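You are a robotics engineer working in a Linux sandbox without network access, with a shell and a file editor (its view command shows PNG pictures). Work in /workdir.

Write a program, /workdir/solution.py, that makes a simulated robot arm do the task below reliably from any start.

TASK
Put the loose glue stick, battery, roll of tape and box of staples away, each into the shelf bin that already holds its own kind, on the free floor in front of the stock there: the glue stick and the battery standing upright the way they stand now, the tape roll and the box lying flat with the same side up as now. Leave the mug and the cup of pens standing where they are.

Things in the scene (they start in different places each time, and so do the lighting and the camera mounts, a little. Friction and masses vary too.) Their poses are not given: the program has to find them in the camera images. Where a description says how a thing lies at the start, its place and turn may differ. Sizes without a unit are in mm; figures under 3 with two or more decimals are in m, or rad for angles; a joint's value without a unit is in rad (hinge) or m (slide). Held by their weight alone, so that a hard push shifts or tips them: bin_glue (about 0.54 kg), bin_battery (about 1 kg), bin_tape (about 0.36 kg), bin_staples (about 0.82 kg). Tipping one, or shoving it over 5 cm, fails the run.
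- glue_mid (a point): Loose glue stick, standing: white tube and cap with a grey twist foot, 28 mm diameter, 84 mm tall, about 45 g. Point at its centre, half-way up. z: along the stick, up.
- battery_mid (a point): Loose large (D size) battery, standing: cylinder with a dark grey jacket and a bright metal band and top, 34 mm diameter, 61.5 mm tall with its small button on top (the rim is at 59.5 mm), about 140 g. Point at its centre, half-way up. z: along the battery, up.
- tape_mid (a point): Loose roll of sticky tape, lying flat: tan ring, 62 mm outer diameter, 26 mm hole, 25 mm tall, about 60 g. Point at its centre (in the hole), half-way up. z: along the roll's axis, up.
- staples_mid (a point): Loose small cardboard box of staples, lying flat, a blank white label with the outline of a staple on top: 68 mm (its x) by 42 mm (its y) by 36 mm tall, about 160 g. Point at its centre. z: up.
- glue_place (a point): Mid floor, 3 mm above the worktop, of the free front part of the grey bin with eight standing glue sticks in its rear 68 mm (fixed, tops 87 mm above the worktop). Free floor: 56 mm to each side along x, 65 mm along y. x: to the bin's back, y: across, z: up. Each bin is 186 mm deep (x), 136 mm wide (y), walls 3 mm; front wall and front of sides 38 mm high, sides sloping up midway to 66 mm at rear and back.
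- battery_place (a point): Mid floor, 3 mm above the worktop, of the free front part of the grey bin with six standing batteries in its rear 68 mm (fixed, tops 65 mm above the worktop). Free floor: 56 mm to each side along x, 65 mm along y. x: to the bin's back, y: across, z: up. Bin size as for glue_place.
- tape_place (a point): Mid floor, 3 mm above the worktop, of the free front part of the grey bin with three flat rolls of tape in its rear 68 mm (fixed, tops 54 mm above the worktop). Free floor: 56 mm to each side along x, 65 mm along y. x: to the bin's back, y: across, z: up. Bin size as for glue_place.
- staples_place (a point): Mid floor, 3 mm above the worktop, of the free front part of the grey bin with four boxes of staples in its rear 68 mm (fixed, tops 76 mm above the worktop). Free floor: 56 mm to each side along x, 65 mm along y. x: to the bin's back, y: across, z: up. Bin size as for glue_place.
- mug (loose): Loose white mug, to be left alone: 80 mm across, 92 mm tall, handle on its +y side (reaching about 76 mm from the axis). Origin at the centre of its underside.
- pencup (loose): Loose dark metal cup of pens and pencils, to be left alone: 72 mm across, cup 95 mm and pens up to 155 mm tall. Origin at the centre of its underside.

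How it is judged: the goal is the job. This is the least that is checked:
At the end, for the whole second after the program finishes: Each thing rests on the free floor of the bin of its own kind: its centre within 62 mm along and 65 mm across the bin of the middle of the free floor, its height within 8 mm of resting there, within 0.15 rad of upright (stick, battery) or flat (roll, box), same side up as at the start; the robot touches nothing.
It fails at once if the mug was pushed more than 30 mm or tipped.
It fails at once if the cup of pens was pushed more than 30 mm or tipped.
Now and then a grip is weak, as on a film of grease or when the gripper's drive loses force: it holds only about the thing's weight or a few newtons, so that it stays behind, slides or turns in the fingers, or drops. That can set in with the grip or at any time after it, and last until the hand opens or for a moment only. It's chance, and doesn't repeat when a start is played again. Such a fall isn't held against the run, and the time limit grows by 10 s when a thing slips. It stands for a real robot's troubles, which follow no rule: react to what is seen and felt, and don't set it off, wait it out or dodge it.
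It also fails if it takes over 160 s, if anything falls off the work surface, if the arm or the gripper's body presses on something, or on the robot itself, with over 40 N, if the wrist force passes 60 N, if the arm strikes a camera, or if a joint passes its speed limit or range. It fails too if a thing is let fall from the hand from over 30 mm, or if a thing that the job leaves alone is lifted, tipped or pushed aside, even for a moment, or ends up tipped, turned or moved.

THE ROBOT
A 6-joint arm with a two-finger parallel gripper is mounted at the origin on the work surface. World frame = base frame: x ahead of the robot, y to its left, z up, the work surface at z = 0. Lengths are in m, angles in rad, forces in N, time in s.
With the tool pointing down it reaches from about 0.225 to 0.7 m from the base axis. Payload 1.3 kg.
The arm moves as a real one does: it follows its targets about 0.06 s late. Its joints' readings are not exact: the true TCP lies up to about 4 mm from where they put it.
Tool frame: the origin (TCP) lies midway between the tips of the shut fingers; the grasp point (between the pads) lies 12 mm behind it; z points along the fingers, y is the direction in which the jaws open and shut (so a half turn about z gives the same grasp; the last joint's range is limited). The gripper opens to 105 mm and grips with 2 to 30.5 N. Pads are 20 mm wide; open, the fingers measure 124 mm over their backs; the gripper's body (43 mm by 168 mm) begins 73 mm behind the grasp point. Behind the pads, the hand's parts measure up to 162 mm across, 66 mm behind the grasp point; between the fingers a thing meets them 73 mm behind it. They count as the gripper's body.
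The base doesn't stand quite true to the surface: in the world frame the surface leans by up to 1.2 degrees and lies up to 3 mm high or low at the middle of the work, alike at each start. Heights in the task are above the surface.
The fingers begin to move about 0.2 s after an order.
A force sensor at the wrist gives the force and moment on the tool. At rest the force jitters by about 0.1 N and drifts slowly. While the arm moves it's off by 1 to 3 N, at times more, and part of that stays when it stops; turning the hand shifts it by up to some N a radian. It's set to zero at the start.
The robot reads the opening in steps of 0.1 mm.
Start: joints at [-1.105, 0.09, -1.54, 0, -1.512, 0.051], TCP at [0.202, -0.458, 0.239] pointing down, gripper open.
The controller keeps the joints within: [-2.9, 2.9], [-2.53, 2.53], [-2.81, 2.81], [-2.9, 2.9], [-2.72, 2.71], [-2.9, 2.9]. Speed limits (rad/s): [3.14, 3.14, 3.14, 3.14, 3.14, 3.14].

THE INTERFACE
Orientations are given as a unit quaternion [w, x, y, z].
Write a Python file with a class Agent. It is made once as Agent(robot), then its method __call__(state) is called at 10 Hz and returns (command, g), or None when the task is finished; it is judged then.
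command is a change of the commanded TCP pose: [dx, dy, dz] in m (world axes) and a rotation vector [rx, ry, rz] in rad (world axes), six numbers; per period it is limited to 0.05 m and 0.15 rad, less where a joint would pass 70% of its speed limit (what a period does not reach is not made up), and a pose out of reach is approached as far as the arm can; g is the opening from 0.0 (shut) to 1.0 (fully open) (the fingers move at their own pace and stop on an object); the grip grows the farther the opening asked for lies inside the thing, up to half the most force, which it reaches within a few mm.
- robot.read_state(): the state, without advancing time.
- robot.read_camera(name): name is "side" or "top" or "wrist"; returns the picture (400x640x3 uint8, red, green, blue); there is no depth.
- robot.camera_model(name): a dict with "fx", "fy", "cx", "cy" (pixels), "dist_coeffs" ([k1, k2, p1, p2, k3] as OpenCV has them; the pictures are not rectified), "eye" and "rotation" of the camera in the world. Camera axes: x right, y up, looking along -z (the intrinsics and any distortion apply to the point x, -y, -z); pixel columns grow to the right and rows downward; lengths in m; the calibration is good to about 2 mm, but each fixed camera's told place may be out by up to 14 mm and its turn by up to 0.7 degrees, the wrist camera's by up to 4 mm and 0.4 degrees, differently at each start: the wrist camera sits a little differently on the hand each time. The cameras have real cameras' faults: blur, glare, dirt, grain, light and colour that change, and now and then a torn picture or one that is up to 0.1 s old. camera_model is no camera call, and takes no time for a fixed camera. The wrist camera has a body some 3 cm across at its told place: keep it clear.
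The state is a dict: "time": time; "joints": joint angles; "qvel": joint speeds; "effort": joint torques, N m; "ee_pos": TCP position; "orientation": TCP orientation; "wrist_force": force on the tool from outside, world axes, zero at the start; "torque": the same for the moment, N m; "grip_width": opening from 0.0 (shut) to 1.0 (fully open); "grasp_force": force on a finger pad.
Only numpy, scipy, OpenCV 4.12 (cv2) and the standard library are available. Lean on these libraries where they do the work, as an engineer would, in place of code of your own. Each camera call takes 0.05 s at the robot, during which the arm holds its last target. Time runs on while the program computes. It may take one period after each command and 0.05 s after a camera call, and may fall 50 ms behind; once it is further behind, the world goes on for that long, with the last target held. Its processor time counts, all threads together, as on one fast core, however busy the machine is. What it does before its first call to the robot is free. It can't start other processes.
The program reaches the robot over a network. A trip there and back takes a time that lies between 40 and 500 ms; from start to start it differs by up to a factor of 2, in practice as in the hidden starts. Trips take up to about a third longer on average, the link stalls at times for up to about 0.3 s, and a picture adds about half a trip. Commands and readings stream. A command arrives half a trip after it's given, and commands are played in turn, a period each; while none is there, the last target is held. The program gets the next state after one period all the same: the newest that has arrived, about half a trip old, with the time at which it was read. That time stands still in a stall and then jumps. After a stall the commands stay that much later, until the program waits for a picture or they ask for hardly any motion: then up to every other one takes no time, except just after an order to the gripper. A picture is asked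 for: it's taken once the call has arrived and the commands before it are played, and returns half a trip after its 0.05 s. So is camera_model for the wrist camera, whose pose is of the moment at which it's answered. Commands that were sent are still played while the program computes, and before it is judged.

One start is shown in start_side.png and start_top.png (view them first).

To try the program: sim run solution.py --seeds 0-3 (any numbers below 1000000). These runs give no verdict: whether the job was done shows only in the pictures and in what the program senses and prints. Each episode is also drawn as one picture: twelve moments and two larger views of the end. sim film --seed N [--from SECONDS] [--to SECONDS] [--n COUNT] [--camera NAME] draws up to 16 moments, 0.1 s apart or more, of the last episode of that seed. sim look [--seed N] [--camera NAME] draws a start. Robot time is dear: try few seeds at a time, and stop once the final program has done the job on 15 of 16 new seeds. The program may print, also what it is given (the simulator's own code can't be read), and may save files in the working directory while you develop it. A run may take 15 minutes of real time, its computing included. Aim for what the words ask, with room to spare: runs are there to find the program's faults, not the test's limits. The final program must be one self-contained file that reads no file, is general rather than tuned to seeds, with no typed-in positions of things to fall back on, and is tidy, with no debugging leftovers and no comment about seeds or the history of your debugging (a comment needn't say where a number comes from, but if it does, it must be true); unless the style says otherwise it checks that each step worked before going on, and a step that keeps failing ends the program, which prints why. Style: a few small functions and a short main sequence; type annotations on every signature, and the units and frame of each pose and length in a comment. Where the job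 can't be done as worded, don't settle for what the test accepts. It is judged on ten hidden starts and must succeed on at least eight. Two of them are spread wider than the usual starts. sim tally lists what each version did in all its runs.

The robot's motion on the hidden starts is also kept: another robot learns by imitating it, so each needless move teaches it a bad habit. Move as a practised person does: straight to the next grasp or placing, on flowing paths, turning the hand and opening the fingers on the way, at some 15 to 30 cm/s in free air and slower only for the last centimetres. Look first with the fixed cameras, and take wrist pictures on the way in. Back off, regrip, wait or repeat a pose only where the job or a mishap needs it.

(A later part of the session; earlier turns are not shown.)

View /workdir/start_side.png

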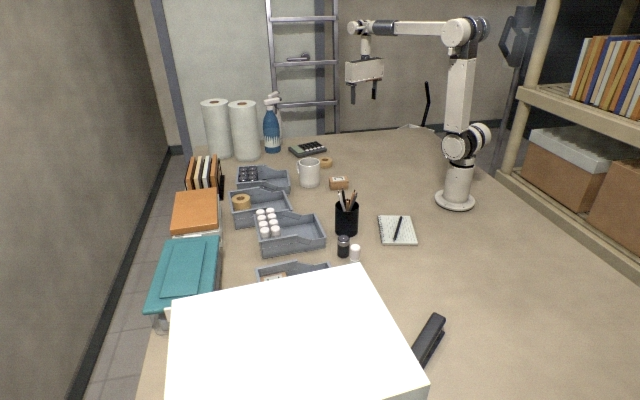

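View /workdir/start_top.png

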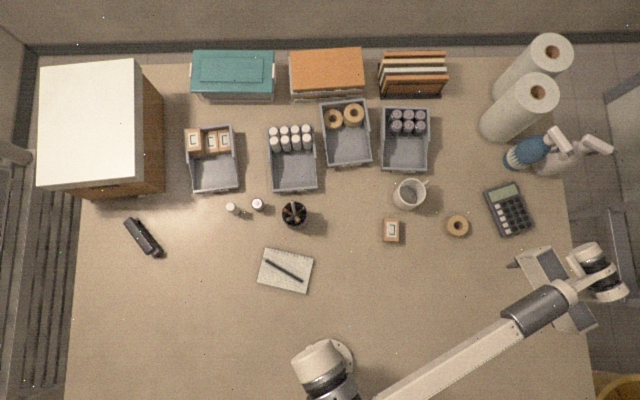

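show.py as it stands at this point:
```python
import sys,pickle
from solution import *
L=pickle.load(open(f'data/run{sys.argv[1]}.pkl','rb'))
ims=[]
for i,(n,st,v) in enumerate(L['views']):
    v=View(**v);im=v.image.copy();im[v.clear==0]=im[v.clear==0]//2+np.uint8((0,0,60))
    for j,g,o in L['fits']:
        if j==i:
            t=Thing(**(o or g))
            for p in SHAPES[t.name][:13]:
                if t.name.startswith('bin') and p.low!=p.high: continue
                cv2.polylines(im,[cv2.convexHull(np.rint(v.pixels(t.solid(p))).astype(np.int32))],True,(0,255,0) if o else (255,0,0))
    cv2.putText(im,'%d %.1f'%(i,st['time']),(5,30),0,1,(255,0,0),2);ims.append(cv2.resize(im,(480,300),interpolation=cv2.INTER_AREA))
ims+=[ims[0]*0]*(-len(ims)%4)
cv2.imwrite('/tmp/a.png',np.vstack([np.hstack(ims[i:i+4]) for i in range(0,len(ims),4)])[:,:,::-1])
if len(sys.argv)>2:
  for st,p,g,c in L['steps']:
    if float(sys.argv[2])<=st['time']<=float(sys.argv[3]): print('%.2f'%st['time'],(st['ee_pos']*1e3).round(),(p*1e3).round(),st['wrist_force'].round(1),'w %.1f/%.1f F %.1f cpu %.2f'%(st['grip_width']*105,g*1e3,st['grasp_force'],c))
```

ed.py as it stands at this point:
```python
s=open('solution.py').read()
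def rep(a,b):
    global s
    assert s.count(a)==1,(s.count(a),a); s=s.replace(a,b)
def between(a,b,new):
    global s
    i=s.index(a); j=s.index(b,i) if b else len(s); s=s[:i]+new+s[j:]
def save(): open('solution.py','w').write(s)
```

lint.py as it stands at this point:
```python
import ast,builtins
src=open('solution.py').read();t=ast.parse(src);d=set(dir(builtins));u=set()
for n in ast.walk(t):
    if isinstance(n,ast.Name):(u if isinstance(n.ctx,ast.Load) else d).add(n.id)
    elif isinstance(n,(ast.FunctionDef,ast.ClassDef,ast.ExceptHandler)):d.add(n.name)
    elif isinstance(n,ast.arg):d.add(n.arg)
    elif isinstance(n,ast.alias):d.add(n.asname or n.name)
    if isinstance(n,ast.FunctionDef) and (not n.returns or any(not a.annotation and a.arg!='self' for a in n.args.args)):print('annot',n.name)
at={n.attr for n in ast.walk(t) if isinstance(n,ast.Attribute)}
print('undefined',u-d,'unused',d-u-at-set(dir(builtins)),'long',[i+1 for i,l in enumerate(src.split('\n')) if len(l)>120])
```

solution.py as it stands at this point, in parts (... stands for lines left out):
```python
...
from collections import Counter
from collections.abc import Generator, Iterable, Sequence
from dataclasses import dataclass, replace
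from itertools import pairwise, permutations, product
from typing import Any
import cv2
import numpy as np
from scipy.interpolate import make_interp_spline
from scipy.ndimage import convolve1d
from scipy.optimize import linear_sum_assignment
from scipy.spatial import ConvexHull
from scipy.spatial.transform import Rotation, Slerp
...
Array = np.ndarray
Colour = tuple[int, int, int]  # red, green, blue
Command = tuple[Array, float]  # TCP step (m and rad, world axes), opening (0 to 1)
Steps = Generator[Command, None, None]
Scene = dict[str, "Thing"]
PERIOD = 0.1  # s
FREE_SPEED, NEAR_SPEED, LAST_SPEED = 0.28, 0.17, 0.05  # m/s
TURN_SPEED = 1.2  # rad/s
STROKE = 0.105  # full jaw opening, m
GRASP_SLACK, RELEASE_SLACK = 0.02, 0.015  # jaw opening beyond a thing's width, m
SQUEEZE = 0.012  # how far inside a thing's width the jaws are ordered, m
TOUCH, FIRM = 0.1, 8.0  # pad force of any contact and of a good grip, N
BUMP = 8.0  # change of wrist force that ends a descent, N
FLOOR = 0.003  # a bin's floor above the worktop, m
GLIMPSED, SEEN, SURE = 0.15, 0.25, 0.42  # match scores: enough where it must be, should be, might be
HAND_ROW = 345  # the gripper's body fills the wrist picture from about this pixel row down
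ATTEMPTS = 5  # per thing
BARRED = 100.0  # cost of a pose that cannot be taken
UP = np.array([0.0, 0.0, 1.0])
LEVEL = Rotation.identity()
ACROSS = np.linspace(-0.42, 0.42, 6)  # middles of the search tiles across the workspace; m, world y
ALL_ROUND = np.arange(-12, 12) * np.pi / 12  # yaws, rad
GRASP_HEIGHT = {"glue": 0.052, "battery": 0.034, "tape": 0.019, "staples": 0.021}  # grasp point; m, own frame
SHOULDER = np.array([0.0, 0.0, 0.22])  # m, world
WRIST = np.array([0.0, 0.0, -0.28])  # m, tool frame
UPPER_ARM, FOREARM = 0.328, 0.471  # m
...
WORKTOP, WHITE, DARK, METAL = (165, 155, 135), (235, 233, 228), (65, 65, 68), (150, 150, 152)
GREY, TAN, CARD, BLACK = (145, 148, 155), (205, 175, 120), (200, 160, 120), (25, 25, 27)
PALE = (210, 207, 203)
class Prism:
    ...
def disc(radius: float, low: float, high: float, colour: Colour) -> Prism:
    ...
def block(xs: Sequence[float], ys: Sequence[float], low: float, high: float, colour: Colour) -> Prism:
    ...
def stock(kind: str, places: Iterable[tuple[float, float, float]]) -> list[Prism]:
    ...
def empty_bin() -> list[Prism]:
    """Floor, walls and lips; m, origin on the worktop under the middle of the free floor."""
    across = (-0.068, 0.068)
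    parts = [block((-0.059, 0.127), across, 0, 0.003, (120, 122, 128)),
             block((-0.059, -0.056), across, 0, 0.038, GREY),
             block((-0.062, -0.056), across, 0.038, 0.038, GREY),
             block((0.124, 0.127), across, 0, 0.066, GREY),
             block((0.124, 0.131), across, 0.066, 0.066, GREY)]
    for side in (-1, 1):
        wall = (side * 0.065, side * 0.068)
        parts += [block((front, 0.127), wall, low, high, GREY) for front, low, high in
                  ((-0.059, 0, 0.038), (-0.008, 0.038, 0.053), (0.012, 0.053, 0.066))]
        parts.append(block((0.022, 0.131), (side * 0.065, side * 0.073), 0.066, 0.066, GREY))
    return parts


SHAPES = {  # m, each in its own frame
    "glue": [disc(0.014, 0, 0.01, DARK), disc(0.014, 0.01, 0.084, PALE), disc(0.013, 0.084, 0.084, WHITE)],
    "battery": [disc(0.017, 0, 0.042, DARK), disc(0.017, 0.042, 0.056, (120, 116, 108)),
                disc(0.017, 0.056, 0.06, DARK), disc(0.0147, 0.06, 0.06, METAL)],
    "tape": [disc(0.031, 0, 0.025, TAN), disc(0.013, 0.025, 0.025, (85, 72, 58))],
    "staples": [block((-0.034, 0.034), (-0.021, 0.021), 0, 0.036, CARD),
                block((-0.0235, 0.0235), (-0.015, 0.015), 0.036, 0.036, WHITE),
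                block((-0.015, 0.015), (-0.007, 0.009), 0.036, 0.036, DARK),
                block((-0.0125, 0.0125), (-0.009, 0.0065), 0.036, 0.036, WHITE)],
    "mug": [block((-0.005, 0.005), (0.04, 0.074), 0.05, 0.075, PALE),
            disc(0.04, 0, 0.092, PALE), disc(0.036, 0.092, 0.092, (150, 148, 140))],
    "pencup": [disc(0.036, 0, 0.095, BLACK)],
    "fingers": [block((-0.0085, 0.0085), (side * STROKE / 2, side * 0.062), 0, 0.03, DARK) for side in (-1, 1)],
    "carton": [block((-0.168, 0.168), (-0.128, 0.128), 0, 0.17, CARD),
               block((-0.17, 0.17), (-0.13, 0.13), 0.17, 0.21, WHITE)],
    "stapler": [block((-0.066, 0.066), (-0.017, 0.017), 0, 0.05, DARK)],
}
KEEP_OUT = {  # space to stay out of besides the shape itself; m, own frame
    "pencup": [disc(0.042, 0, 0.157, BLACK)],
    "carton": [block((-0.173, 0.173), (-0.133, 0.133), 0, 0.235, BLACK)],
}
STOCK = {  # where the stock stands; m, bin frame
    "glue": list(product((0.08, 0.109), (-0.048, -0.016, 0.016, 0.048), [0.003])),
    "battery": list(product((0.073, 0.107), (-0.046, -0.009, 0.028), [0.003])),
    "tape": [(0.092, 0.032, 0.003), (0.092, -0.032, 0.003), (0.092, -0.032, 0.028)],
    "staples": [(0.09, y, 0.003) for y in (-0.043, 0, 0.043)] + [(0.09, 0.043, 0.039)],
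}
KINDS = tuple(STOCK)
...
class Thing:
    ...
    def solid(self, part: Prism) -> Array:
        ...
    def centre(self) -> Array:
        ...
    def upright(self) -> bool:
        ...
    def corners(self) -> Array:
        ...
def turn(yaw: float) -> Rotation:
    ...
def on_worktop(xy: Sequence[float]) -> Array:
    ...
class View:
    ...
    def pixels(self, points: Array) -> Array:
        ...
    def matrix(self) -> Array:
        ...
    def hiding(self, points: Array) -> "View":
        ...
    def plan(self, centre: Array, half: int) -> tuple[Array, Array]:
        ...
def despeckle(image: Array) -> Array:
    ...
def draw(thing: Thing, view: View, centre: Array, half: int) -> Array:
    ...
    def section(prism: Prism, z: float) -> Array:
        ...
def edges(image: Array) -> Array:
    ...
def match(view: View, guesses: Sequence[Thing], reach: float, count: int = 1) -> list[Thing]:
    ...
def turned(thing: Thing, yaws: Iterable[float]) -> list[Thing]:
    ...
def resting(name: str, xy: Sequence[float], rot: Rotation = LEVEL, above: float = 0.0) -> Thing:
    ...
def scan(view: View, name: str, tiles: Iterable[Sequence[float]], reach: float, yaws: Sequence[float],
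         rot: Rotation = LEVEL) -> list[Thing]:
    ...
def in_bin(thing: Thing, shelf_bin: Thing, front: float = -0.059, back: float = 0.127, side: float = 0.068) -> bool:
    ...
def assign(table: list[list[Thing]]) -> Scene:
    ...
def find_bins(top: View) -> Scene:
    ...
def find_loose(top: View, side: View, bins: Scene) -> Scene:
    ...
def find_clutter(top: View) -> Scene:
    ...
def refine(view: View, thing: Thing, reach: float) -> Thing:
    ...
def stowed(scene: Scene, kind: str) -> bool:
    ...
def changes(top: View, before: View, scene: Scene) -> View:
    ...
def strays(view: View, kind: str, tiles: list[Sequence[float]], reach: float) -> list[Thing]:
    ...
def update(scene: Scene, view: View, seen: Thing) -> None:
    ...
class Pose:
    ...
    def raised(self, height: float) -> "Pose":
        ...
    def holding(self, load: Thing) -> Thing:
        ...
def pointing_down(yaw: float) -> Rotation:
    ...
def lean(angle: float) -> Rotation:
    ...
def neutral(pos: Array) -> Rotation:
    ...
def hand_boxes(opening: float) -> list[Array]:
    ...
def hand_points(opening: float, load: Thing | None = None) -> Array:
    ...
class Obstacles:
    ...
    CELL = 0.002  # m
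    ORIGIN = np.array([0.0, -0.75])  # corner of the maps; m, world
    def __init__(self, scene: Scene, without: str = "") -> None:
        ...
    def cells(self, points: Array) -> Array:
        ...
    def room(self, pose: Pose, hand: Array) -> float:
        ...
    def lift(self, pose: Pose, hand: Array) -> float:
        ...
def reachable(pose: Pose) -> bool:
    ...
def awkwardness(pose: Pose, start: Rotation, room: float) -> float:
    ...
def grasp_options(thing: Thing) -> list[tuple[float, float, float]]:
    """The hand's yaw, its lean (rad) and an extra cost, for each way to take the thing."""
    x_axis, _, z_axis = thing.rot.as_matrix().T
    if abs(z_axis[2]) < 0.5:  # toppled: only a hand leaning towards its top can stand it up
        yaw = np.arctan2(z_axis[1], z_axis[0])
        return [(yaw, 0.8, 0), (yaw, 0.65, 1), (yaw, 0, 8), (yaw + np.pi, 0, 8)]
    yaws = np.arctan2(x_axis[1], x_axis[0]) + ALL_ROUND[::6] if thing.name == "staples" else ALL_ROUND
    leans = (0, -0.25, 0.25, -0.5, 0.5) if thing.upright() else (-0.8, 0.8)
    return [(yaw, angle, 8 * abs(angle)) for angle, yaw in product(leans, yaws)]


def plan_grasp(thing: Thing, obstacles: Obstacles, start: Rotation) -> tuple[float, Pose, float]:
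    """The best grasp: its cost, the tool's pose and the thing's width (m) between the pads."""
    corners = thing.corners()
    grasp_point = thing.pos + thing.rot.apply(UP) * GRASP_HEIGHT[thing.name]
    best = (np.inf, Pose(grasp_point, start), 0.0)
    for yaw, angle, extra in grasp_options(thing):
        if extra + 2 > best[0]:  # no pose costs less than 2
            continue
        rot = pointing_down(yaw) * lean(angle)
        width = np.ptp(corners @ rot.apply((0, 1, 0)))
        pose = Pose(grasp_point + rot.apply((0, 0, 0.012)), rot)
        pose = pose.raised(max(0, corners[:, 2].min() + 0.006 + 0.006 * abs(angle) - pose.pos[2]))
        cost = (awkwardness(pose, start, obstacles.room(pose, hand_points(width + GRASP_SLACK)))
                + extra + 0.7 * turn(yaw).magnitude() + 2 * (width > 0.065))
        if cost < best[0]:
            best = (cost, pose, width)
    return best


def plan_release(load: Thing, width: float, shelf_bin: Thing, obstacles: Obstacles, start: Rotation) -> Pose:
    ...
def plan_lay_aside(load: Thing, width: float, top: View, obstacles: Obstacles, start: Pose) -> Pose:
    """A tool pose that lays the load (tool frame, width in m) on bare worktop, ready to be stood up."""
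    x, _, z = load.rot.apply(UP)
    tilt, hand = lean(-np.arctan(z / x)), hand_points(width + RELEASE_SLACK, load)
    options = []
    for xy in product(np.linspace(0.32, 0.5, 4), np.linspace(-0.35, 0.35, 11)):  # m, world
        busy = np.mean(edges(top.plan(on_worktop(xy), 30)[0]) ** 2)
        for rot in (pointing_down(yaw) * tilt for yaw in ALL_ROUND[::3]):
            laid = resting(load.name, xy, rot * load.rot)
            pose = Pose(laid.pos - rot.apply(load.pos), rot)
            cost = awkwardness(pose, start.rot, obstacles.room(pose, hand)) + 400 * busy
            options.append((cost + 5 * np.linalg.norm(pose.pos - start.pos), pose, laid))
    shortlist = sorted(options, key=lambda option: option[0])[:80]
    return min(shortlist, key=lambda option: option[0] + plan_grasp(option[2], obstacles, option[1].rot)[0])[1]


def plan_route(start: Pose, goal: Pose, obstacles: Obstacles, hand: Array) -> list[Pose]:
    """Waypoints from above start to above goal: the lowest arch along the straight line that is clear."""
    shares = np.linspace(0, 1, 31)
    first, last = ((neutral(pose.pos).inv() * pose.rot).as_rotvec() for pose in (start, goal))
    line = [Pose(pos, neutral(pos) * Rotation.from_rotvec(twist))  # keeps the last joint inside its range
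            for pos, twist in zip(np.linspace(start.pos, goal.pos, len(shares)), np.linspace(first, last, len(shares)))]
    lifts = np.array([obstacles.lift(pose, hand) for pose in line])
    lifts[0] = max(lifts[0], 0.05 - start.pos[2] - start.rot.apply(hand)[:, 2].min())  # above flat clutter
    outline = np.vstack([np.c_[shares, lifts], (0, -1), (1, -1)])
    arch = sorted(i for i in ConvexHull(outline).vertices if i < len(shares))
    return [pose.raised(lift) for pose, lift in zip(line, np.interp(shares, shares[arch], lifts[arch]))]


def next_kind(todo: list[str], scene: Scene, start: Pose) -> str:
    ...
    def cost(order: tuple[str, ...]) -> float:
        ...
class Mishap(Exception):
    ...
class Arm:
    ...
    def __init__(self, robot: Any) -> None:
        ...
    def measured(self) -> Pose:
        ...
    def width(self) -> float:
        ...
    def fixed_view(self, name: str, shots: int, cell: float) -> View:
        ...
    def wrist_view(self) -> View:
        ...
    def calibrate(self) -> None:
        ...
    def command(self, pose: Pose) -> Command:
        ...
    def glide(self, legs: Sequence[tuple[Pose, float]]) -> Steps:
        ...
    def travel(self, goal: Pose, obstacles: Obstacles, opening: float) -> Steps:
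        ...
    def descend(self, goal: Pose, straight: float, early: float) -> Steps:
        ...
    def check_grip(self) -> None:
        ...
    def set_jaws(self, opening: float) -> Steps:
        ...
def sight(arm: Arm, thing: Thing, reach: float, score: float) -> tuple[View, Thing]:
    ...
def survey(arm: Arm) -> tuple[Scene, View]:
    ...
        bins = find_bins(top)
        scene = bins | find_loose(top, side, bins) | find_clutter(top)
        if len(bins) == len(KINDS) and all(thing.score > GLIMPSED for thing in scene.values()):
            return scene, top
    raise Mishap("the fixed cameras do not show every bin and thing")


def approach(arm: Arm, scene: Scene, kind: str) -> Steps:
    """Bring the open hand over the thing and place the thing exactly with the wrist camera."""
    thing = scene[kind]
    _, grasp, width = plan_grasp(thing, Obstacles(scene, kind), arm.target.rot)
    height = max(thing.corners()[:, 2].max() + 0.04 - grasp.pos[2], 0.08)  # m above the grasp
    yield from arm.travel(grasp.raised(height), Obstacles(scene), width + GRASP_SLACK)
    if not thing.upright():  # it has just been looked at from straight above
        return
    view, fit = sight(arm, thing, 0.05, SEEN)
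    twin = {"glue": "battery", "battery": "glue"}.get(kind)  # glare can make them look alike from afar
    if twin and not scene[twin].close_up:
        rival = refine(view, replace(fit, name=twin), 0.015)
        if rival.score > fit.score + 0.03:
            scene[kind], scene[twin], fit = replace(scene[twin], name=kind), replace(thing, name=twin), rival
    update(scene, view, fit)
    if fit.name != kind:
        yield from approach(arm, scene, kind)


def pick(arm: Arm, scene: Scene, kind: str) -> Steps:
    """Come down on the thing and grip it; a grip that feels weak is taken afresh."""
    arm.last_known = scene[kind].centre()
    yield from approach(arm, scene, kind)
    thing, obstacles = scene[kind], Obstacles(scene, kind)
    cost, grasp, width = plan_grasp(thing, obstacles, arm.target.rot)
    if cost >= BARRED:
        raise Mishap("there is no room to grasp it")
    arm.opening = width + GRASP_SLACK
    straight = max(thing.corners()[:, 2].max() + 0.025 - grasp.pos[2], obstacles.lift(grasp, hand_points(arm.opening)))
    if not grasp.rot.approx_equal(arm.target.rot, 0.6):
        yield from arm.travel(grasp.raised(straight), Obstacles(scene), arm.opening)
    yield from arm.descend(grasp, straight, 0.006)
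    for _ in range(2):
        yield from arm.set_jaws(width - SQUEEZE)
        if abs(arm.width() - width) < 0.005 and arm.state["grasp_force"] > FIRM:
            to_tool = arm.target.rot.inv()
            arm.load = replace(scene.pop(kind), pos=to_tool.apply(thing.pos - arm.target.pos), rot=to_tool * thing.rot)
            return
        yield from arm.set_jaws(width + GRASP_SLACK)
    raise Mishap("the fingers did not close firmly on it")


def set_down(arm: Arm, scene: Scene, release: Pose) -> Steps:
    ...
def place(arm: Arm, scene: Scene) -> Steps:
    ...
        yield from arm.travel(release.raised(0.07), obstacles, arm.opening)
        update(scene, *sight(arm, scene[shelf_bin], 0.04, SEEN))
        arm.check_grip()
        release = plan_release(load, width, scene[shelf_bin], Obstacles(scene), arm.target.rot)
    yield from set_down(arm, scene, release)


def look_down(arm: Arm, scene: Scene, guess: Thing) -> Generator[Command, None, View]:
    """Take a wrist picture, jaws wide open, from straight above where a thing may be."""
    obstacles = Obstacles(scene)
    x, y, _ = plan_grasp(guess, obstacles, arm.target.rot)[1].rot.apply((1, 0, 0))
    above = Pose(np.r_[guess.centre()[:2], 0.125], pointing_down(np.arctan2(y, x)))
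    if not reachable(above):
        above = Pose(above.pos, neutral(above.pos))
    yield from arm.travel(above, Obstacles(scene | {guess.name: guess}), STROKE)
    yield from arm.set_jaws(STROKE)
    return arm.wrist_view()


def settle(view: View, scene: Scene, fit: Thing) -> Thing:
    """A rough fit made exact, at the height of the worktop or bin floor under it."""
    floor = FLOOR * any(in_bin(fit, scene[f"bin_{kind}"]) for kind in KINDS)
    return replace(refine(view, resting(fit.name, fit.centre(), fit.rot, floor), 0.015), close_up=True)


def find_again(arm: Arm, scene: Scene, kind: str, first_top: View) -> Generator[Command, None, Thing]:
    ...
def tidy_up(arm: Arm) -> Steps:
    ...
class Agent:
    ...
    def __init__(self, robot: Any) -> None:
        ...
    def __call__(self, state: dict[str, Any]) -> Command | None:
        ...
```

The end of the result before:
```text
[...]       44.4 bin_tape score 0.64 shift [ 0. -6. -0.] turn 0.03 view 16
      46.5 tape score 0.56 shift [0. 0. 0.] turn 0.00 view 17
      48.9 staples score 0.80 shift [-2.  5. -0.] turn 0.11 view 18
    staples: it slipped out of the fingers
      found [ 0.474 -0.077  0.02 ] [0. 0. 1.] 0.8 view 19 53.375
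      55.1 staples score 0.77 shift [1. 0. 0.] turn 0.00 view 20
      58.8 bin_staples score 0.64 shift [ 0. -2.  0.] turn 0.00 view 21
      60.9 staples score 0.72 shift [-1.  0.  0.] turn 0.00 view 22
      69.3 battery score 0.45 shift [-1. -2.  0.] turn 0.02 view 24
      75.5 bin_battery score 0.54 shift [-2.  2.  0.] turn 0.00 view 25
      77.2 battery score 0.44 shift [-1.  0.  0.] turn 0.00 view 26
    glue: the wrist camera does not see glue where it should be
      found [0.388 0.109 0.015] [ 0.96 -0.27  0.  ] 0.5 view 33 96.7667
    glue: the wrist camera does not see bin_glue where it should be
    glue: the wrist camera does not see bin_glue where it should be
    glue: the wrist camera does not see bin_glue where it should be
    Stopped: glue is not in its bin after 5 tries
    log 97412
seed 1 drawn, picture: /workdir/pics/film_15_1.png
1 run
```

```bash
cd /workdir; cp data/run97412.pkl data/drop2.pkl; sed -i 's/^ims+=\[ims/import os;ims=ims[int(os.environ.get("F",0)):]\n&/' show.py; F=22 python3 show.py 97412 61 108 | awk 'NR%4==0'; python3 -c "
import pickle,numpy as np
L=pickle.load(open('data/drop2.pkl','rb'))
for st,p,g,c in L['steps']:
    if np.linalg.norm(st['wrist_force'])>5 or abs(st['qvel']).max()>1.7:print(st['time'],st['wrist_force'].round(),st['ee_pos'].round(3),p.round(3),st['joints'].round(2))"
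```

View /tmp/a.png

```text
61.43 [ 581. -272.   21.] [ 585. -273.   64.] [-0.2  1.  -1.2] w 56.9/56.9 F 0.0 cpu 0.00
61.83 [ 585. -268.   79.] [ 575. -203.   87.] [ 1.4 -1.1  0.7] w 56.9/54.0 F 0.0 cpu 0.00
62.22 [ 572. -178.   90.] [559. -94.  87.] [-0.   0.1 -0.8] w 54.0/54.0 F 0.0 cpu 0.00
62.62 [557. -67.  90.] [544.  14.  87.] [ 0.   0.5 -0.7] w 54.0/54.0 F 0.0 cpu 0.00
63.02 [542.  42.  90.] [529. 123.  86.] [-0.9  1.   0.2] w 54.0/54.0 F 0.0 cpu 0.00
63.42 [525. 150.  91.] [513. 231.  86.] [-1.   0.3 -0.1] w 54.0/54.0 F 0.0 cpu 0.00
63.83 [510. 260.  91.] [502. 310.  86.] [ 0.4  1.5 -0.4] w 54.0/54.0 F 0.0 cpu 0.00
64.22 [502. 312.  88.] [502. 312.  81.] [-0.3  0.6  0.3] w 54.0/54.0 F 0.0 cpu 0.00
64.62 [504. 313.  75.] [502. 312.  32.] [0.6 0.9 0.8] w 54.0/54.0 F 0.0 cpu 0.00
65.03 [501. 312.  18.] [502. 312.   6.] [ 0.1  0.3 -0.2] w 54.0/54.0 F 0.0 cpu 0.00
65.42 [502. 312.   6.] [502. 312.   6.] [-0.1  0.8  0.2] w 54.0/22.0 F 0.0 cpu 0.00
66.23 [502. 313.   6.] [502. 312.  12.] [-0.1  0.4  1.8] w 33.6/22.0 F 15.2 cpu 0.00
66.62 [497. 309.  23.] [493. 288.  55.] [-0.5  0.6 -1.4] w 33.6/22.0 F 15.2 cpu 0.00
67.03 [481. 257.  62.] [458. 193.  64.] [-0.7  0.5 -1.4] w 33.6/22.0 F 15.2 cpu 0.00
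67.42 [447. 163.  68.] [440. 144.  67.] [-0.4 -0.2 -1. ] w 33.6/22.0 F 15.2 cpu 0.00
67.83 [441. 145.  68.] [440. 144.  53.] [-0.1  1.1 -1.3] w 33.6/22.0 F 15.2 cpu 0.00
68.22 [440. 144.  37.] [440. 144.  12.] [ 0.1  0.2 -1. ] w 33.6/22.0 F 15.2 cpu 0.00
68.62 [440. 144.   8.] [440. 144.   6.] [-1.1  1.   2.5] w 33.6/48.6 F 15.2 cpu 0.00
69.03 [440. 144.   7.] [440. 144.   6.] [-0.   0.5  0.3] w 44.3/48.6 F 0.0 cpu 0.00
69.72 [438. 143.   7.] [440. 144.  37.] [-0.3  0.9 -0.2] w 48.6/54.0 F 0.0 cpu 0.00
70.12 [440. 139.  54.] [440. 139.  70.] [0.2 0.1 0.6] w 48.6/54.0 F 0.0 cpu 0.00
70.52 [440. 136.  81.] [440. 134.  89.] [ 0.6  0.8 -0.2] w 54.0/54.0 F 0.0 cpu 0.00
70.92 [440. 133.  93.] [440. 133.  91.] [-0.4  0.8 -0.6] w 54.0/54.0 F 0.0 cpu 0.01
71.33 [441. 134.  85.] [440. 133.  53.] [-0.6  0.6  0.3] w 54.0/54.0 F 0.0 cpu 0.00
71.72 [440. 133.  33.] [440. 133.  14.] [0.6 0.4 0.1] w 54.0/54.0 F 0.0 cpu 0.00
72.07 [440. 133.  12.] [440. 133.  12.] [-0.   0.8 -0.1] w 54.0/22.0 F 0.0 cpu 0.00
72.53 [440. 133.  12.] [440. 133.  13.] [-0.5  0.7  1. ] w 33.8/22.0 F 15.0 cpu 0.06
72.93 [439. 133.  21.] [444. 138.  55.] [-0.3  0.8 -2.5] w 33.8/22.0 F 15.0 cpu 0.00
73.31 [452. 150.  63.] [482. 180.  72.] [ 0.4  0.6 -1.5] w 33.8/22.0 F 15.0 cpu 0.00
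73.69 [491. 194.  74.] [523. 227.  82.] [ 0.2  0.6 -1.9] w 33.8/22.0 F 15.0 cpu 0.00
74.12 [535. 242.  87.] [564. 273.  93.] [-0.8  0.3 -2.1] w 33.8/22.0 F 15.0 cpu 0.00
74.53 [578. 288.  98.] [605. 319.  97.] [-0.3 -0.3 -1.7] w 33.8/22.0 F 15.0 cpu 0.00
74.93 [618. 331. 105.] [625. 341.  97.] [-0.4  1.4 -0.9] w 33.8/22.0 F 15.0 cpu 0.00
75.83 [625. 341.  97.] [624. 343.  83.] [-0.2  0.6 -0.9] w 33.8/22.0 F 15.0 cpu 0.00
76.23 [623. 344.  60.] [623. 343.  33.] [-0.2  0.6 -0.5] w 33.8/22.0 F 15.0 cpu 0.00
76.63 [622. 344.  27.] [623. 343.  27.] [-0.1  0.7 -1.5] w 33.8/48.8 F 15.0 cpu 0.00
77.03 [623. 343.  27.] [623. 343.  28.] [-0.   0.6  0.6] w 46.3/48.8 F 0.0 cpu 0.06
77.60 [622. 340.  33.] [623. 340.  74.] [-0.3 -0.3 -0.3] w 48.8/48.0 F 0.0 cpu 0.00
78.00 [620. 321.  85.] [610. 260.  90.] [-0.8  0.5  0.2] w 48.7/48.0 F 0.0 cpu 0.00
78.41 [605. 217.  89.] [594. 153.  90.] [-1.   0.6  0.5] w 48.0/48.0 F 0.0 cpu 0.00
78.79 [588. 115.  88.] [578.  47.  90.] [0.4 0.9 0.4] w 48.0/48.0 F 0.0 cpu 0.00
79.20 [571.   6.  91.] [562. -60.  90.] [-0.2 -0.3 -0.1] w 48.0/48.0 F 0.0 cpu 0.00
79.61 [555. -97.  91.] [ 546. -164.   89.] [ 0.5 -0.2  1.3] w 48.0/48.0 F 0.0 cpu 0.00
79.99 [ 543. -177.   90.] [ 541. -193.   89.] [-0.4  0.4  0.3] w 48.0/48.0 F 0.0 cpu 0.00
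80.40 [ 541. -192.   89.] [ 541. -193.   63.] [0.1 0.6 0.1] w 48.0/48.0 F 0.0 cpu 0.00
80.81 [ 542. -193.   49.] [ 541. -193.   15.] [-0.1  0.5  0.2] w 48.0/48.0 F 0.0 cpu 0.00
81.21 [ 541. -192.   11.] [ 541. -193.    9.] [0.1 0.3 0.3] w 48.0/16.0 F 0.0 cpu 0.00
81.61 [ 542. -193.    9.] [ 541. -193.    9.] [0.3 0.6 0.3] w 43.0/16.0 F 0.0 cpu 0.00
82.41 [ 539. -192.    9.] [ 541. -193.   43.] [ 2.2  0.1 -4.2] w 30.6/16.0 F 15.2 cpu 0.00
82.81 [ 540. -192.   58.] [ 527. -167.   89.] [ 1.   0.6 -5.4] w 30.7/16.0 F 18.9 cpu 0.00
83.21 [ 526. -166.   93.] [473. -73.  82.] [ 0.8 -1.4 -5.9] w 30.8/16.0 F 20.5 cpu 0.00
83.60 [475. -73.  87.] [418.  22.  72.] [ 1.1 -2.1 -2.8] w 30.8/16.0 F 16.0 cpu 0.00
84.01 [419.  25.  77.] [390.  70.  68.] [ 0.2 -2.  -2.9] w 32.1/16.0 F 15.6 cpu 0.00
84.42 [392.  69.  70.] [390.  70.  53.] [ 0.8 -3.2 -3.8] w 34.7/16.0 F 16.2 cpu 0.00
84.81 [390.  70.  40.] [390.  70.  12.] [-0.6 -2.7 -3.5] w 31.8/16.0 F 15.2 cpu 0.00
85.21 [404.  73.  27.] [390.  70.  28.] [ 4.7 -2.  13.9] w 16.0/48.8 F 6.1 cpu 0.00
85.62 [390.  70.  28.] [390.  70.  28.] [ 1.2 -0.6  4.5] w 44.7/48.8 F 2.2 cpu 0.00
86.66 [388.  70.  31.] [390.  70.  58.] [ 0.2  0.1 -0.3] w 48.8/48.8 F 0.0 cpu 0.00
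87.03 [388.  70.  77.] [391.  70. 116.] [0.7 0.1 0.6] w 48.8/105.0 F 0.0 cpu 0.00
87.44 [391.  70. 124.] [392.  71. 125.] [0.7 0.8 0.2] w 84.6/105.0 F 0.0 cpu 0.00
88.25 [391.  66. 128.] [374.  20. 136.] [ 0.2  0.9 -0.1] w 104.9/105.0 F 0.0 cpu 0.00
88.64 [363. -14. 145.] [337. -80. 157.] [0.2 0.1 0.2] w 104.9/105.0 F 0.0 cpu 0.00
89.05 [ 324. -116.  165.] [ 301. -181.  179.] [-0.4 -0.2 -0.7] w 104.9/105.0 F 0.0 cpu 0.00
89.45 [ 288. -217.  189.] [ 265. -282.  200.] [0.4 1.7 0.3] w 104.9/105.0 F 0.0 cpu 0.00
89.85 [ 251. -317.  211.] [ 229. -382.  222.] [0.2 0.2 0.5] w 104.9/105.0 F 0.0 cpu 0.00
90.24 [ 216. -415.  232.] [ 202. -455.  238.] [ 0.3 -0.  -0.1] w 104.9/105.0 F 0.0 cpu 0.00
91.74 [ 201. -458.  238.] [ 204. -449.  237.] [0.2 0.3 0.2] w 104.9/105.0 F 0.0 cpu 0.00
92.13 [ 210. -431.  232.] [ 226. -380.  223.] [ 1.   0.1 -0.7] w 104.9/105.0 F 0.0 cpu 0.00
92.54 [ 231. -367.  220.] [ 249. -307.  208.] [-0.9 -0.4  1.2] w 104.9/105.0 F 0.0 cpu 0.00
92.94 [ 253. -294.  206.] [ 270. -239.  195.] [ 0.6  0.4 -1.1] w 104.9/105.0 F 0.0 cpu 0.00
93.34 [ 275. -227.  193.] [ 290. -174.  182.] [ 0.1  0.2 -0.9] w 104.9/105.0 F 0.0 cpu 0.00
93.74 [ 295. -163.  180.] [ 310. -112.  170.] [-0.4  0.4  0.7] w 104.9/105.0 F 0.0 cpu 0.00
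94.13 [ 314. -102.  168.] [329. -50. 158.] [ 0.7  0.7 -0.4] w 104.9/105.0 F 0.0 cpu 0.00
94.54 [334. -39. 158.] [349.  13. 145.] [-0.8  0.4  0.3] w 104.9/105.0 F 0.0 cpu 0.00
94.92 [351.  21. 144.] [370.  79. 132.] [-0.   0.2 -1. ] w 104.9/105.0 F 0.0 cpu 0.00
95.34 [373.  91. 130.] [381. 114. 125.] [0.5 0.1 0.2] w 104.9/105.0 F 0.0 cpu 0.00
97.00 [381. 114. 125.] [381. 114. 124.] [-0.6  0.2  0. ] w 104.9/48.0 F 0.0 cpu 0.00
97.39 [382. 114. 124.] [382. 113. 120.] [-0.4  1.   0.1] w 91.0/48.0 F 0.0 cpu 0.00
97.80 [383. 114. 119.] [383. 112. 115.] [-0.7  0.5  0.1] w 48.0/48.0 F 0.0 cpu 0.00
98.17 [384. 113. 114.] [385. 112. 110.] [-0.2  0.8  0.2] w 48.0/48.0 F 0.0 cpu 0.00
98.59 [385. 113. 109.] [386. 111. 106.] [1.3 0.7 0.5] w 48.0/48.0 F 0.0 cpu 0.00
99.00 [387. 112. 104.] [387. 110. 101.] [0.6 0.5 0.1] w 48.0/48.0 F 0.0 cpu 0.00
99.40 [388. 112.  99.] [388. 109.  96.] [0.1 0.7 0.3] w 48.0/48.0 F 0.0 cpu 0.00
99.78 [389. 111.  94.] [389. 109.  92.] [-0.3  1.4  0.4] w 48.0/48.0 F 0.0 cpu 0.00
100.19 [389. 110.  92.] [389. 109.  88.] [ 0.4  0.1 -0. ] w 48.0/48.0 F 0.0 cpu 0.00
100.58 [391. 109.  80.] [389. 109.  47.] [-0.1  0.5  0.1] w 48.0/48.0 F 0.0 cpu 0.00
100.99 [390. 109.  31.] [389. 109.  14.] [1.  1.1 1. ] w 48.0/48.0 F 0.6 cpu 0.00
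101.39 [389. 109.  15.] [389. 109.  17.] [-2.6  2.1  7.3] w 48.0/16.0 F 0.8 cpu 0.00
101.80 [388. 108.  15.] [389. 109.  18.] [-1.1  0.5  3.2] w 27.4/16.0 F 15.2 cpu 0.06
102.19 [389. 108.  27.] [398. 110.  61.] [ 0.5  0.5 -0.8] w 27.4/16.0 F 15.2 cpu 0.00
102.59 [419. 112.  72.] [464. 123.  83.] [-0.8  0.3  0.3] w 27.4/16.0 F 15.2 cpu 0.00
102.99 [491. 126.  91.] [537. 136.  99.] [-0.3  0.5  0.6] w 27.4/16.0 F 15.2 cpu 0.00
103.39 [564. 139. 107.] [608. 150. 113.] [0.3 0.4 0.6] w 27.4/16.0 F 15.2 cpu 0.00
103.80 [624. 151. 123.] [627. 153. 117.] [-0.1  0.4 -0.4] w 27.4/16.0 F 15.2 cpu 0.00
104.90 [627. 153. 117.] [627. 153. 117.] [ 0.1  0.4 -0.2] w 27.4/16.0 F 15.2 cpu 0.00
105.82 [627. 153. 117.] [627. 153. 117.] [ 0.   0.4 -0.1] w 27.4/16.0 F 15.2 cpu 0.00
106.22 [627. 153. 117.] [627. 153. 117.] [ 0.1  0.4 -0.1] w 27.4/16.0 F 15.2 cpu 0.00
74.7167 [ 0. -0. -1.] [0.597 0.308 0.103] [0.621 0.336 0.097] [ 0.65  0.34 -1.69 -0.56 -0.72  0.73]
74.825 [-1.  1. -2.] [0.609 0.321 0.105] [0.624 0.34  0.097] [ 0.67  0.35 -1.71 -0.67 -0.65  0.93]
82.5083 [ 1.  0. -5.] [ 0.536 -0.191  0.015] [ 0.541 -0.193  0.059] [-0.3   0.49 -1.56  0.   -1.11 -0.29]
82.6167 [ 1.  0. -5.] [ 0.536 -0.191  0.03 ] [ 0.54  -0.191  0.075] [-0.3   0.47 -1.55  0.   -1.14 -0.29]
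82.6167 [ 1.  0. -5.] [ 0.536 -0.191  0.03 ] [ 0.536 -0.183  0.085] [-0.3   0.47 -1.55  0.   -1.14 -0.29]
82.8083 [ 1.  1. -5.] [ 0.54  -0.192  0.058] [ 0.527 -0.167  0.089] [-0.3   0.43 -1.53  0.   -1.18 -0.29]
82.9083 [ 2. -0. -8.] [ 0.539 -0.191  0.06 ] [ 0.514 -0.145  0.089] [-0.3   0.43 -1.53  0.   -1.19 -0.29]
83.0083 [ 2. -1. -7.] [ 0.537 -0.19   0.074] [ 0.5   -0.121  0.086] [-0.3   0.41 -1.52  0.   -1.21 -0.28]
83.1167 [ 1. -2. -6.] [ 0.536 -0.182  0.089] [ 0.487 -0.097  0.084] [-0.28  0.37 -1.54 -0.   -1.22 -0.26]
83.2083 [ 1. -1. -6.] [ 0.526 -0.166  0.093] [ 0.473 -0.073  0.082] [-0.26  0.33 -1.58 -0.   -1.22 -0.23]
83.3167 [ 2. -1. -7.] [ 0.512 -0.141  0.091] [ 0.459 -0.05   0.079] [-0.22  0.27 -1.66 -0.   -1.21 -0.18]
83.4 [ 1. -1. -6.] [ 0.501 -0.121  0.09 ] [ 0.445 -0.026  0.077] [-0.19  0.23 -1.71 -0.   -1.2  -0.14]
83.5167 [ 1. -3. -4.] [ 0.486 -0.093  0.088] [ 0.431 -0.002  0.075] [-0.14  0.17 -1.78 -0.   -1.18 -0.08]
84.4167 [ 1. -3. -4.] [0.392 0.069 0.07 ] [0.39  0.07  0.053] [ 0.24 -0.1  -2.1  -0.   -1.14  0.24]
85.0083 [-12.  -1.  44.] [0.398 0.072 0.028] [0.39  0.07  0.028] [ 0.24 -0.02 -2.13 -0.   -1.02  0.24]
85.1083 [-13.  -5.  51.] [0.403 0.073 0.028] [0.39  0.07  0.028] [ 0.24 -0.02 -2.12 -0.   -1.    0.24]
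85.2083 [ 5. -2. 14.] [0.404 0.073 0.027] [0.39  0.07  0.028] [ 0.24 -0.01 -2.12 -0.   -1.    0.24]
101.1917 [-2.  4. 10.] [0.389 0.109 0.017] [0.389 0.109 0.017] [ 0.13  0.66 -1.5   0.29 -1.74  0.34]
101.2917 [-4.  2. 13.] [0.389 0.109 0.016] [0.389 0.109 0.017] [ 0.13  0.66 -1.5   0.29 -1.74  0.34]
101.3917 [-3.  2.  7.] [0.389 0.109 0.015] [0.389 0.109 0.017] [ 0.13  0.66 -1.5   0.29 -1.74  0.34]
101.5 [-1.  2.  5.] [0.389 0.109 0.016] [0.389 0.109 0.017] [ 0.13  0.66 -1.5   0.29 -1.74  0.34]
101.6 [-1.  2.  5.] [0.389 0.109 0.016] [0.389 0.109 0.017] [ 0.13  0.66 -1.5   0.29 -1.74  0.34]
103.575 [-0. -0. -0.] [0.596 0.144 0.115] [0.626 0.153 0.116] [ 0.43  0.17 -1.86 -0.52 -0.74  1.01]
```

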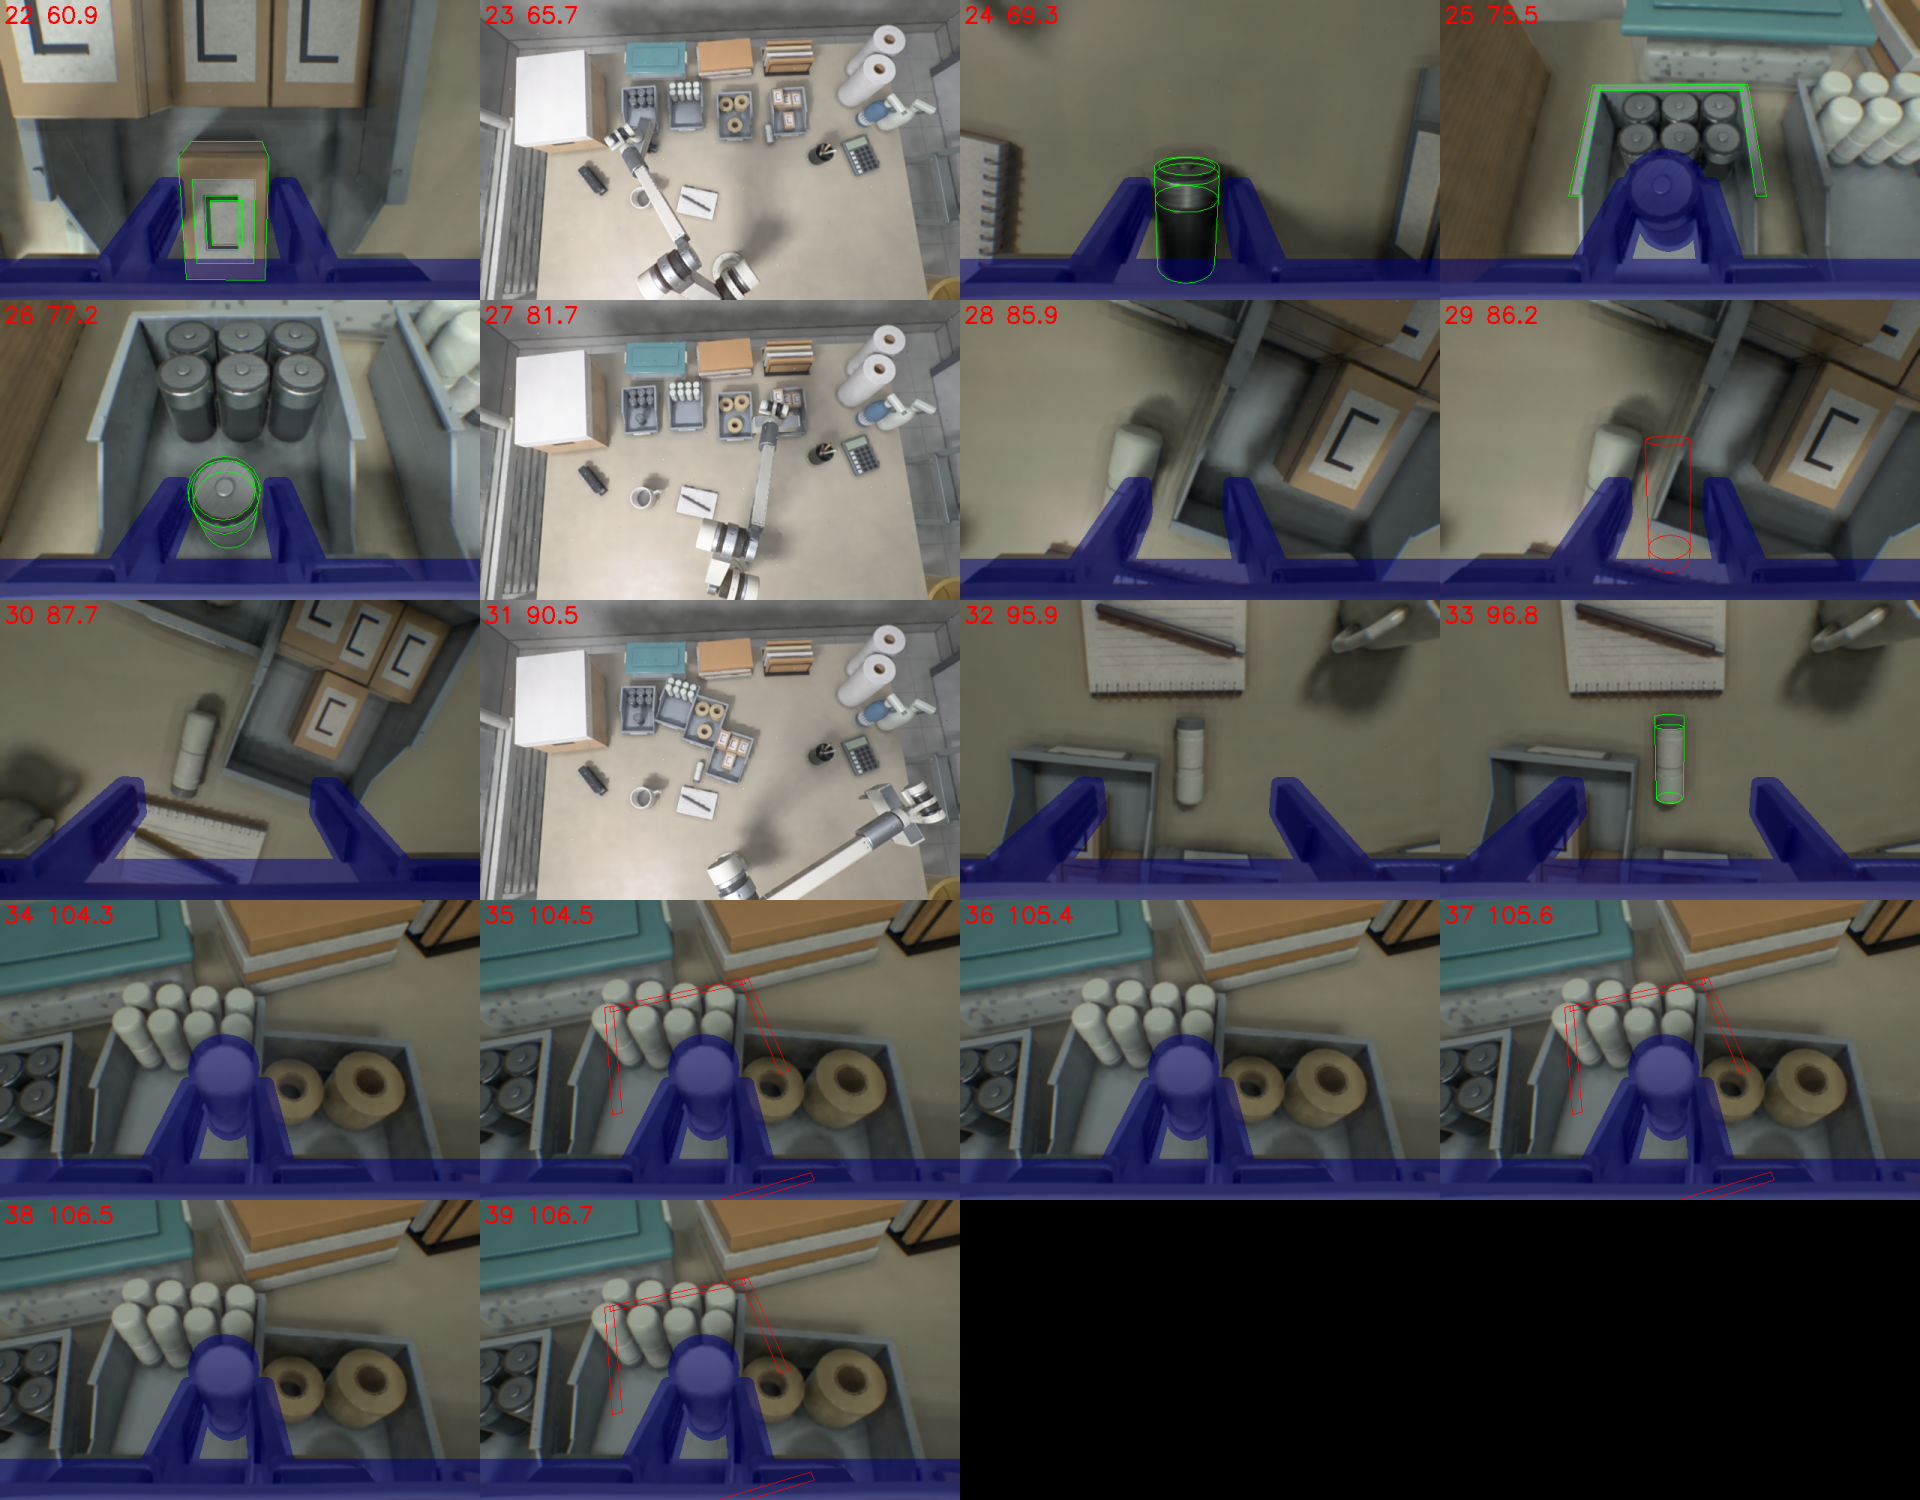

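```bash
cd /workdir; python3 - <<'E'
from ed import *
rep("return [(yaw, 0.8, 0), (yaw, 0.65, 1), (yaw, 0, 8), (yaw + np.pi, 0, 8)]","return [(yaw, 0.8, 0), (yaw, 0.65, 1)] + [(yaw + quarter, 0, 8) for quarter in ALL_ROUND[::6]]")
rep("grasp_point = thing.pos + thing.rot.apply(UP) * GRASP_HEIGHT[thing.name]","grasp_point = thing.pos + GRASP_HEIGHT[thing.name] * UP if thing.upright() else thing.centre()")
rep("tilt, hand = lean(-np.arctan(z / x)), hand_points(width + RELEASE_SLACK, load)","tilt = lean(-np.arctan(z / x) if abs(z) > 0.1 else 0)  # brings the load's own z axis level\n    hand = hand_points(width + RELEASE_SLACK, load)")
rep("if abs(arm.width() - width) < 0.005 and","if -0.004 < arm.width() - width < 0.002 and")
rep("max(lifts[0], 0.05 - start","max(lifts[0], 0.06 - start")
rep("disc(0.0147, 0.06, 0.06, METAL)","disc(0.0147, 0.06, 0.061, METAL)")
between("def look_down","def settle","")
between("def approach","    view, fit = sight(arm, thing, 0.05",'''def hover(arm: Arm, scene: Scene, guess: Thing) -> Steps:
    """Bring the hand, vertical and wide open, high over where a fallen thing may be."""
    pos = np.r_[guess.centre()[:2], 0.125]
    x, y, _ = arm.target.rot.apply((1, 0, 0)) if guess.upright() else guess.rot.apply(UP)
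    yaw = np.arctan2(y, x)
    if not guess.upright() and x * pos[0] + y * pos[1] < 0:
        yaw += np.pi
    above = Pose(pos, pointing_down(yaw))
    yield from arm.travel(above if reachable(above) else Pose(pos, neutral(pos)),
                          Obstacles(scene | {guess.name: guess}), STROKE)
    yield from arm.set_jaws(STROKE)


def approach(arm: Arm, scene: Scene, kind: str) -> Steps:
    """Bring the open hand over the thing and locate the thing exactly with the wrist camera."""
    thing = scene[kind]
    if thing.upright():
        _, grasp, width = plan_grasp(thing, Obstacles(scene, kind), arm.target.rot)
        height = max(thing.corners()[:, 2].max() + 0.04 - grasp.pos[2], 0.08)  # m above the grasp
        yield from arm.travel(grasp.raised(height), Obstacles(scene), width + GRASP_SLACK)
    else:
        yield from hover(arm, scene, thing)
''')
rep("if twin and not scene[twin].close_up:","if twin and not thing.close_up and not scene[twin].close_up:")
rep("not scene[twin].close_up:","not scene.get(twin, fit).close_up:")
save()
E
python3 lint.py; python3 -c "
import pickle,glob
print(sorted({round(s[0]['grip_width']*105,1) for f in glob.glob('data/run*.pkl') for s in pickle.load(open(f,'rb'))['steps'] if s[0]['grasp_force']>8}))"
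sed -i 's/not scene.get(twin, fit).close_up/not scene[twin].close_up/' solution.py
(cat solution.py logtail.py inject.py; echo "_DROP=dict(glue=9,battery=20,staples=12)") > devrun.py; sim run devrun.py --seeds 2,7
```

```text
undefined {'look_down'} unused {'Agent', '__call__', '__init__', '_'} long [497]
[16.0, 16.2, 27.4, 27.6, 30.6, 30.7, 30.8, 31.1, 31.5, 31.8, 32.1, 32.8, 33.6, 33.8, 34.3, 34.6, 34.7, 41.9, 42.0, 60.9, 61.5, 61.8, 61.9, 62.3, 62.5, 62.6, 67.9]
seed 2: stopped at 10.30 s: the program stopped with an error, or used up its computing time (10.3 s, 3.31 s of it while the program computed)
  peaks (forces smoothed over 0.04 s; joint_speed as a share of its limit): {'wrist_N': 2.1, 'joint_speed': 0.34}
  printed:
    Traceback (most recent call last):
      File "/workdir/devrun.py", line 861, in tidy_up
        yield from place(arm, scene)
      File "/workdir/devrun.py", line 814, in place
        yield from arm.travel(release.raised(0.07), obstacles, arm.opening)
      File "/workdir/devrun.py", line 677, in travel
        for command in self.glide([(route[0], NEAR_SPEED)] + [(pose, FREE_SPEED) for pose in route[1:]]):
                       ~~~~~~~~~~^^^^^^^^^^^^^^^^^^^^^^^^^^^^^^^^^^^^^^^^^^^^^^^^^^^^^^^^^^^^^^^^^^^^^^^
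      File "/workdir/devrun.py", line 671, in glide
        self.check_grip()
        ~~~~~~~~~~~~~~~^^
      File "/workdir/devrun.py", line 703, in check_grip
        raise Mishap("it slipped out of the fingers")
    program.Mishap: it slipped out of the fingers
    
    During handling of the above exception, another exception occurred:
    
    Traceback (most recent call last):
      File "/workdir/devrun.py", line 902, in c
        t=_t.process_time();o=call(s,st);_L['steps'].append((st,s.arm.target.pos,s.arm.opening,_t.process_time()-t));return o
                              ~~~~^^^^^^
      File "/workdir/devrun.py", line 881, in __call__
        return next(self.steps, None)
      File "/workdir/devrun.py", line 866, in tidy_up
        scene[kind] = yield from find_again(arm, scene, kind, first_top)
                      ^^^^^^^^^^^^^^^^^^^^^^^^^^^^^^^^^^^^^^^^^^^^^^^^^^
      File "/workdir/devrun.py", line 910, in find_again
        t=yield from _sa(arm,*k)
          ^^^^^^^^^^^^^^^^^^^^^^
      File "/workdir/devrun.py", line 830, in find_again
        view = yield from look_down(arm, scene, guess)
                          ^^^^^^^^^
    NameError: name 'look_down' is not defined
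      6.6 staples score 0.75 shift [-12.  -3.   0.] turn 0.00 view 3
    staples: it slipped out of the fingers
    log 55593
seed 7: stopped at 16.57 s: the program stopped with an error, or used up its computing time (16.57 s, 3.73 s of it while the program computed)
  peaks (forces smoothed over 0.04 s; joint_speed as a share of its limit): {'wrist_N': 5.1, 'joint_speed': 0.44}
  printed:
    Traceback (most recent call last):
      File "/workdir/devrun.py", line 861, in tidy_up
        yield from place(arm, scene)
      File "/workdir/devrun.py", line 814, in place
        yield from arm.travel(release.raised(0.07), obstacles, arm.opening)
      File "/workdir/devrun.py", line 677, in travel
        for command in self.glide([(route[0], NEAR_SPEED)] + [(pose, FREE_SPEED) for pose in route[1:]]):
                       ~~~~~~~~~~^^^^^^^^^^^^^^^^^^^^^^^^^^^^^^^^^^^^^^^^^^^^^^^^^^^^^^^^^^^^^^^^^^^^^^^
      File "/workdir/devrun.py", line 671, in glide
        self.check_grip()
        ~~~~~~~~~~~~~~~^^
      File "/workdir/devrun.py", line 703, in check_grip
        raise Mishap("it slipped out of the fingers")
    program.Mishap: it slipped out of the fingers
    
    During handling of the above exception, another exception occurred:
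    
    Traceback (most recent call last):
      File "/workdir/devrun.py", line 902, in c
        t=_t.process_time();o=call(s,st);_L['steps'].append((st,s.arm.target.pos,s.arm.opening,_t.process_time()-t));return o
                              ~~~~^^^^^^
      File "/workdir/devrun.py", line 881, in __call__
        return next(self.steps, None)
      File "/workdir/devrun.py", line 866, in tidy_up
        scene[kind] = yield from find_again(arm, scene, kind, first_top)
                      ^^^^^^^^^^^^^^^^^^^^^^^^^^^^^^^^^^^^^^^^^^^^^^^^^^
      File "/workdir/devrun.py", line 910, in find_again
        t=yield from _sa(arm,*k)
          ^^^^^^^^^^^^^^^^^^^^^^
      File "/workdir/devrun.py", line 830, in find_again
        view = yield from look_down(arm, scene, guess)
                          ^^^^^^^^^
    NameError: name 'look_down' is not defined
      6.4 battery score 0.66 shift [ 1. -1.  0.] turn 0.00 view 3
      9.9 bin_battery score 0.49 shift [-4.  0.  0.] turn 0.00 view 4
      12.1 battery score 0.42 shift [-1.  0.  0.] turn 0.00 view 5
      14.2 staples score 0.83 shift [0. 1. 0.] turn 0.00 view 6
    staples: it slipped out of the fingers
    log 69409
seed 2 drawn, picture: /workdir/pics/film_17_2.png
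seed 7 drawn, picture: /workdir/pics/film_17_7.png
2 run
```

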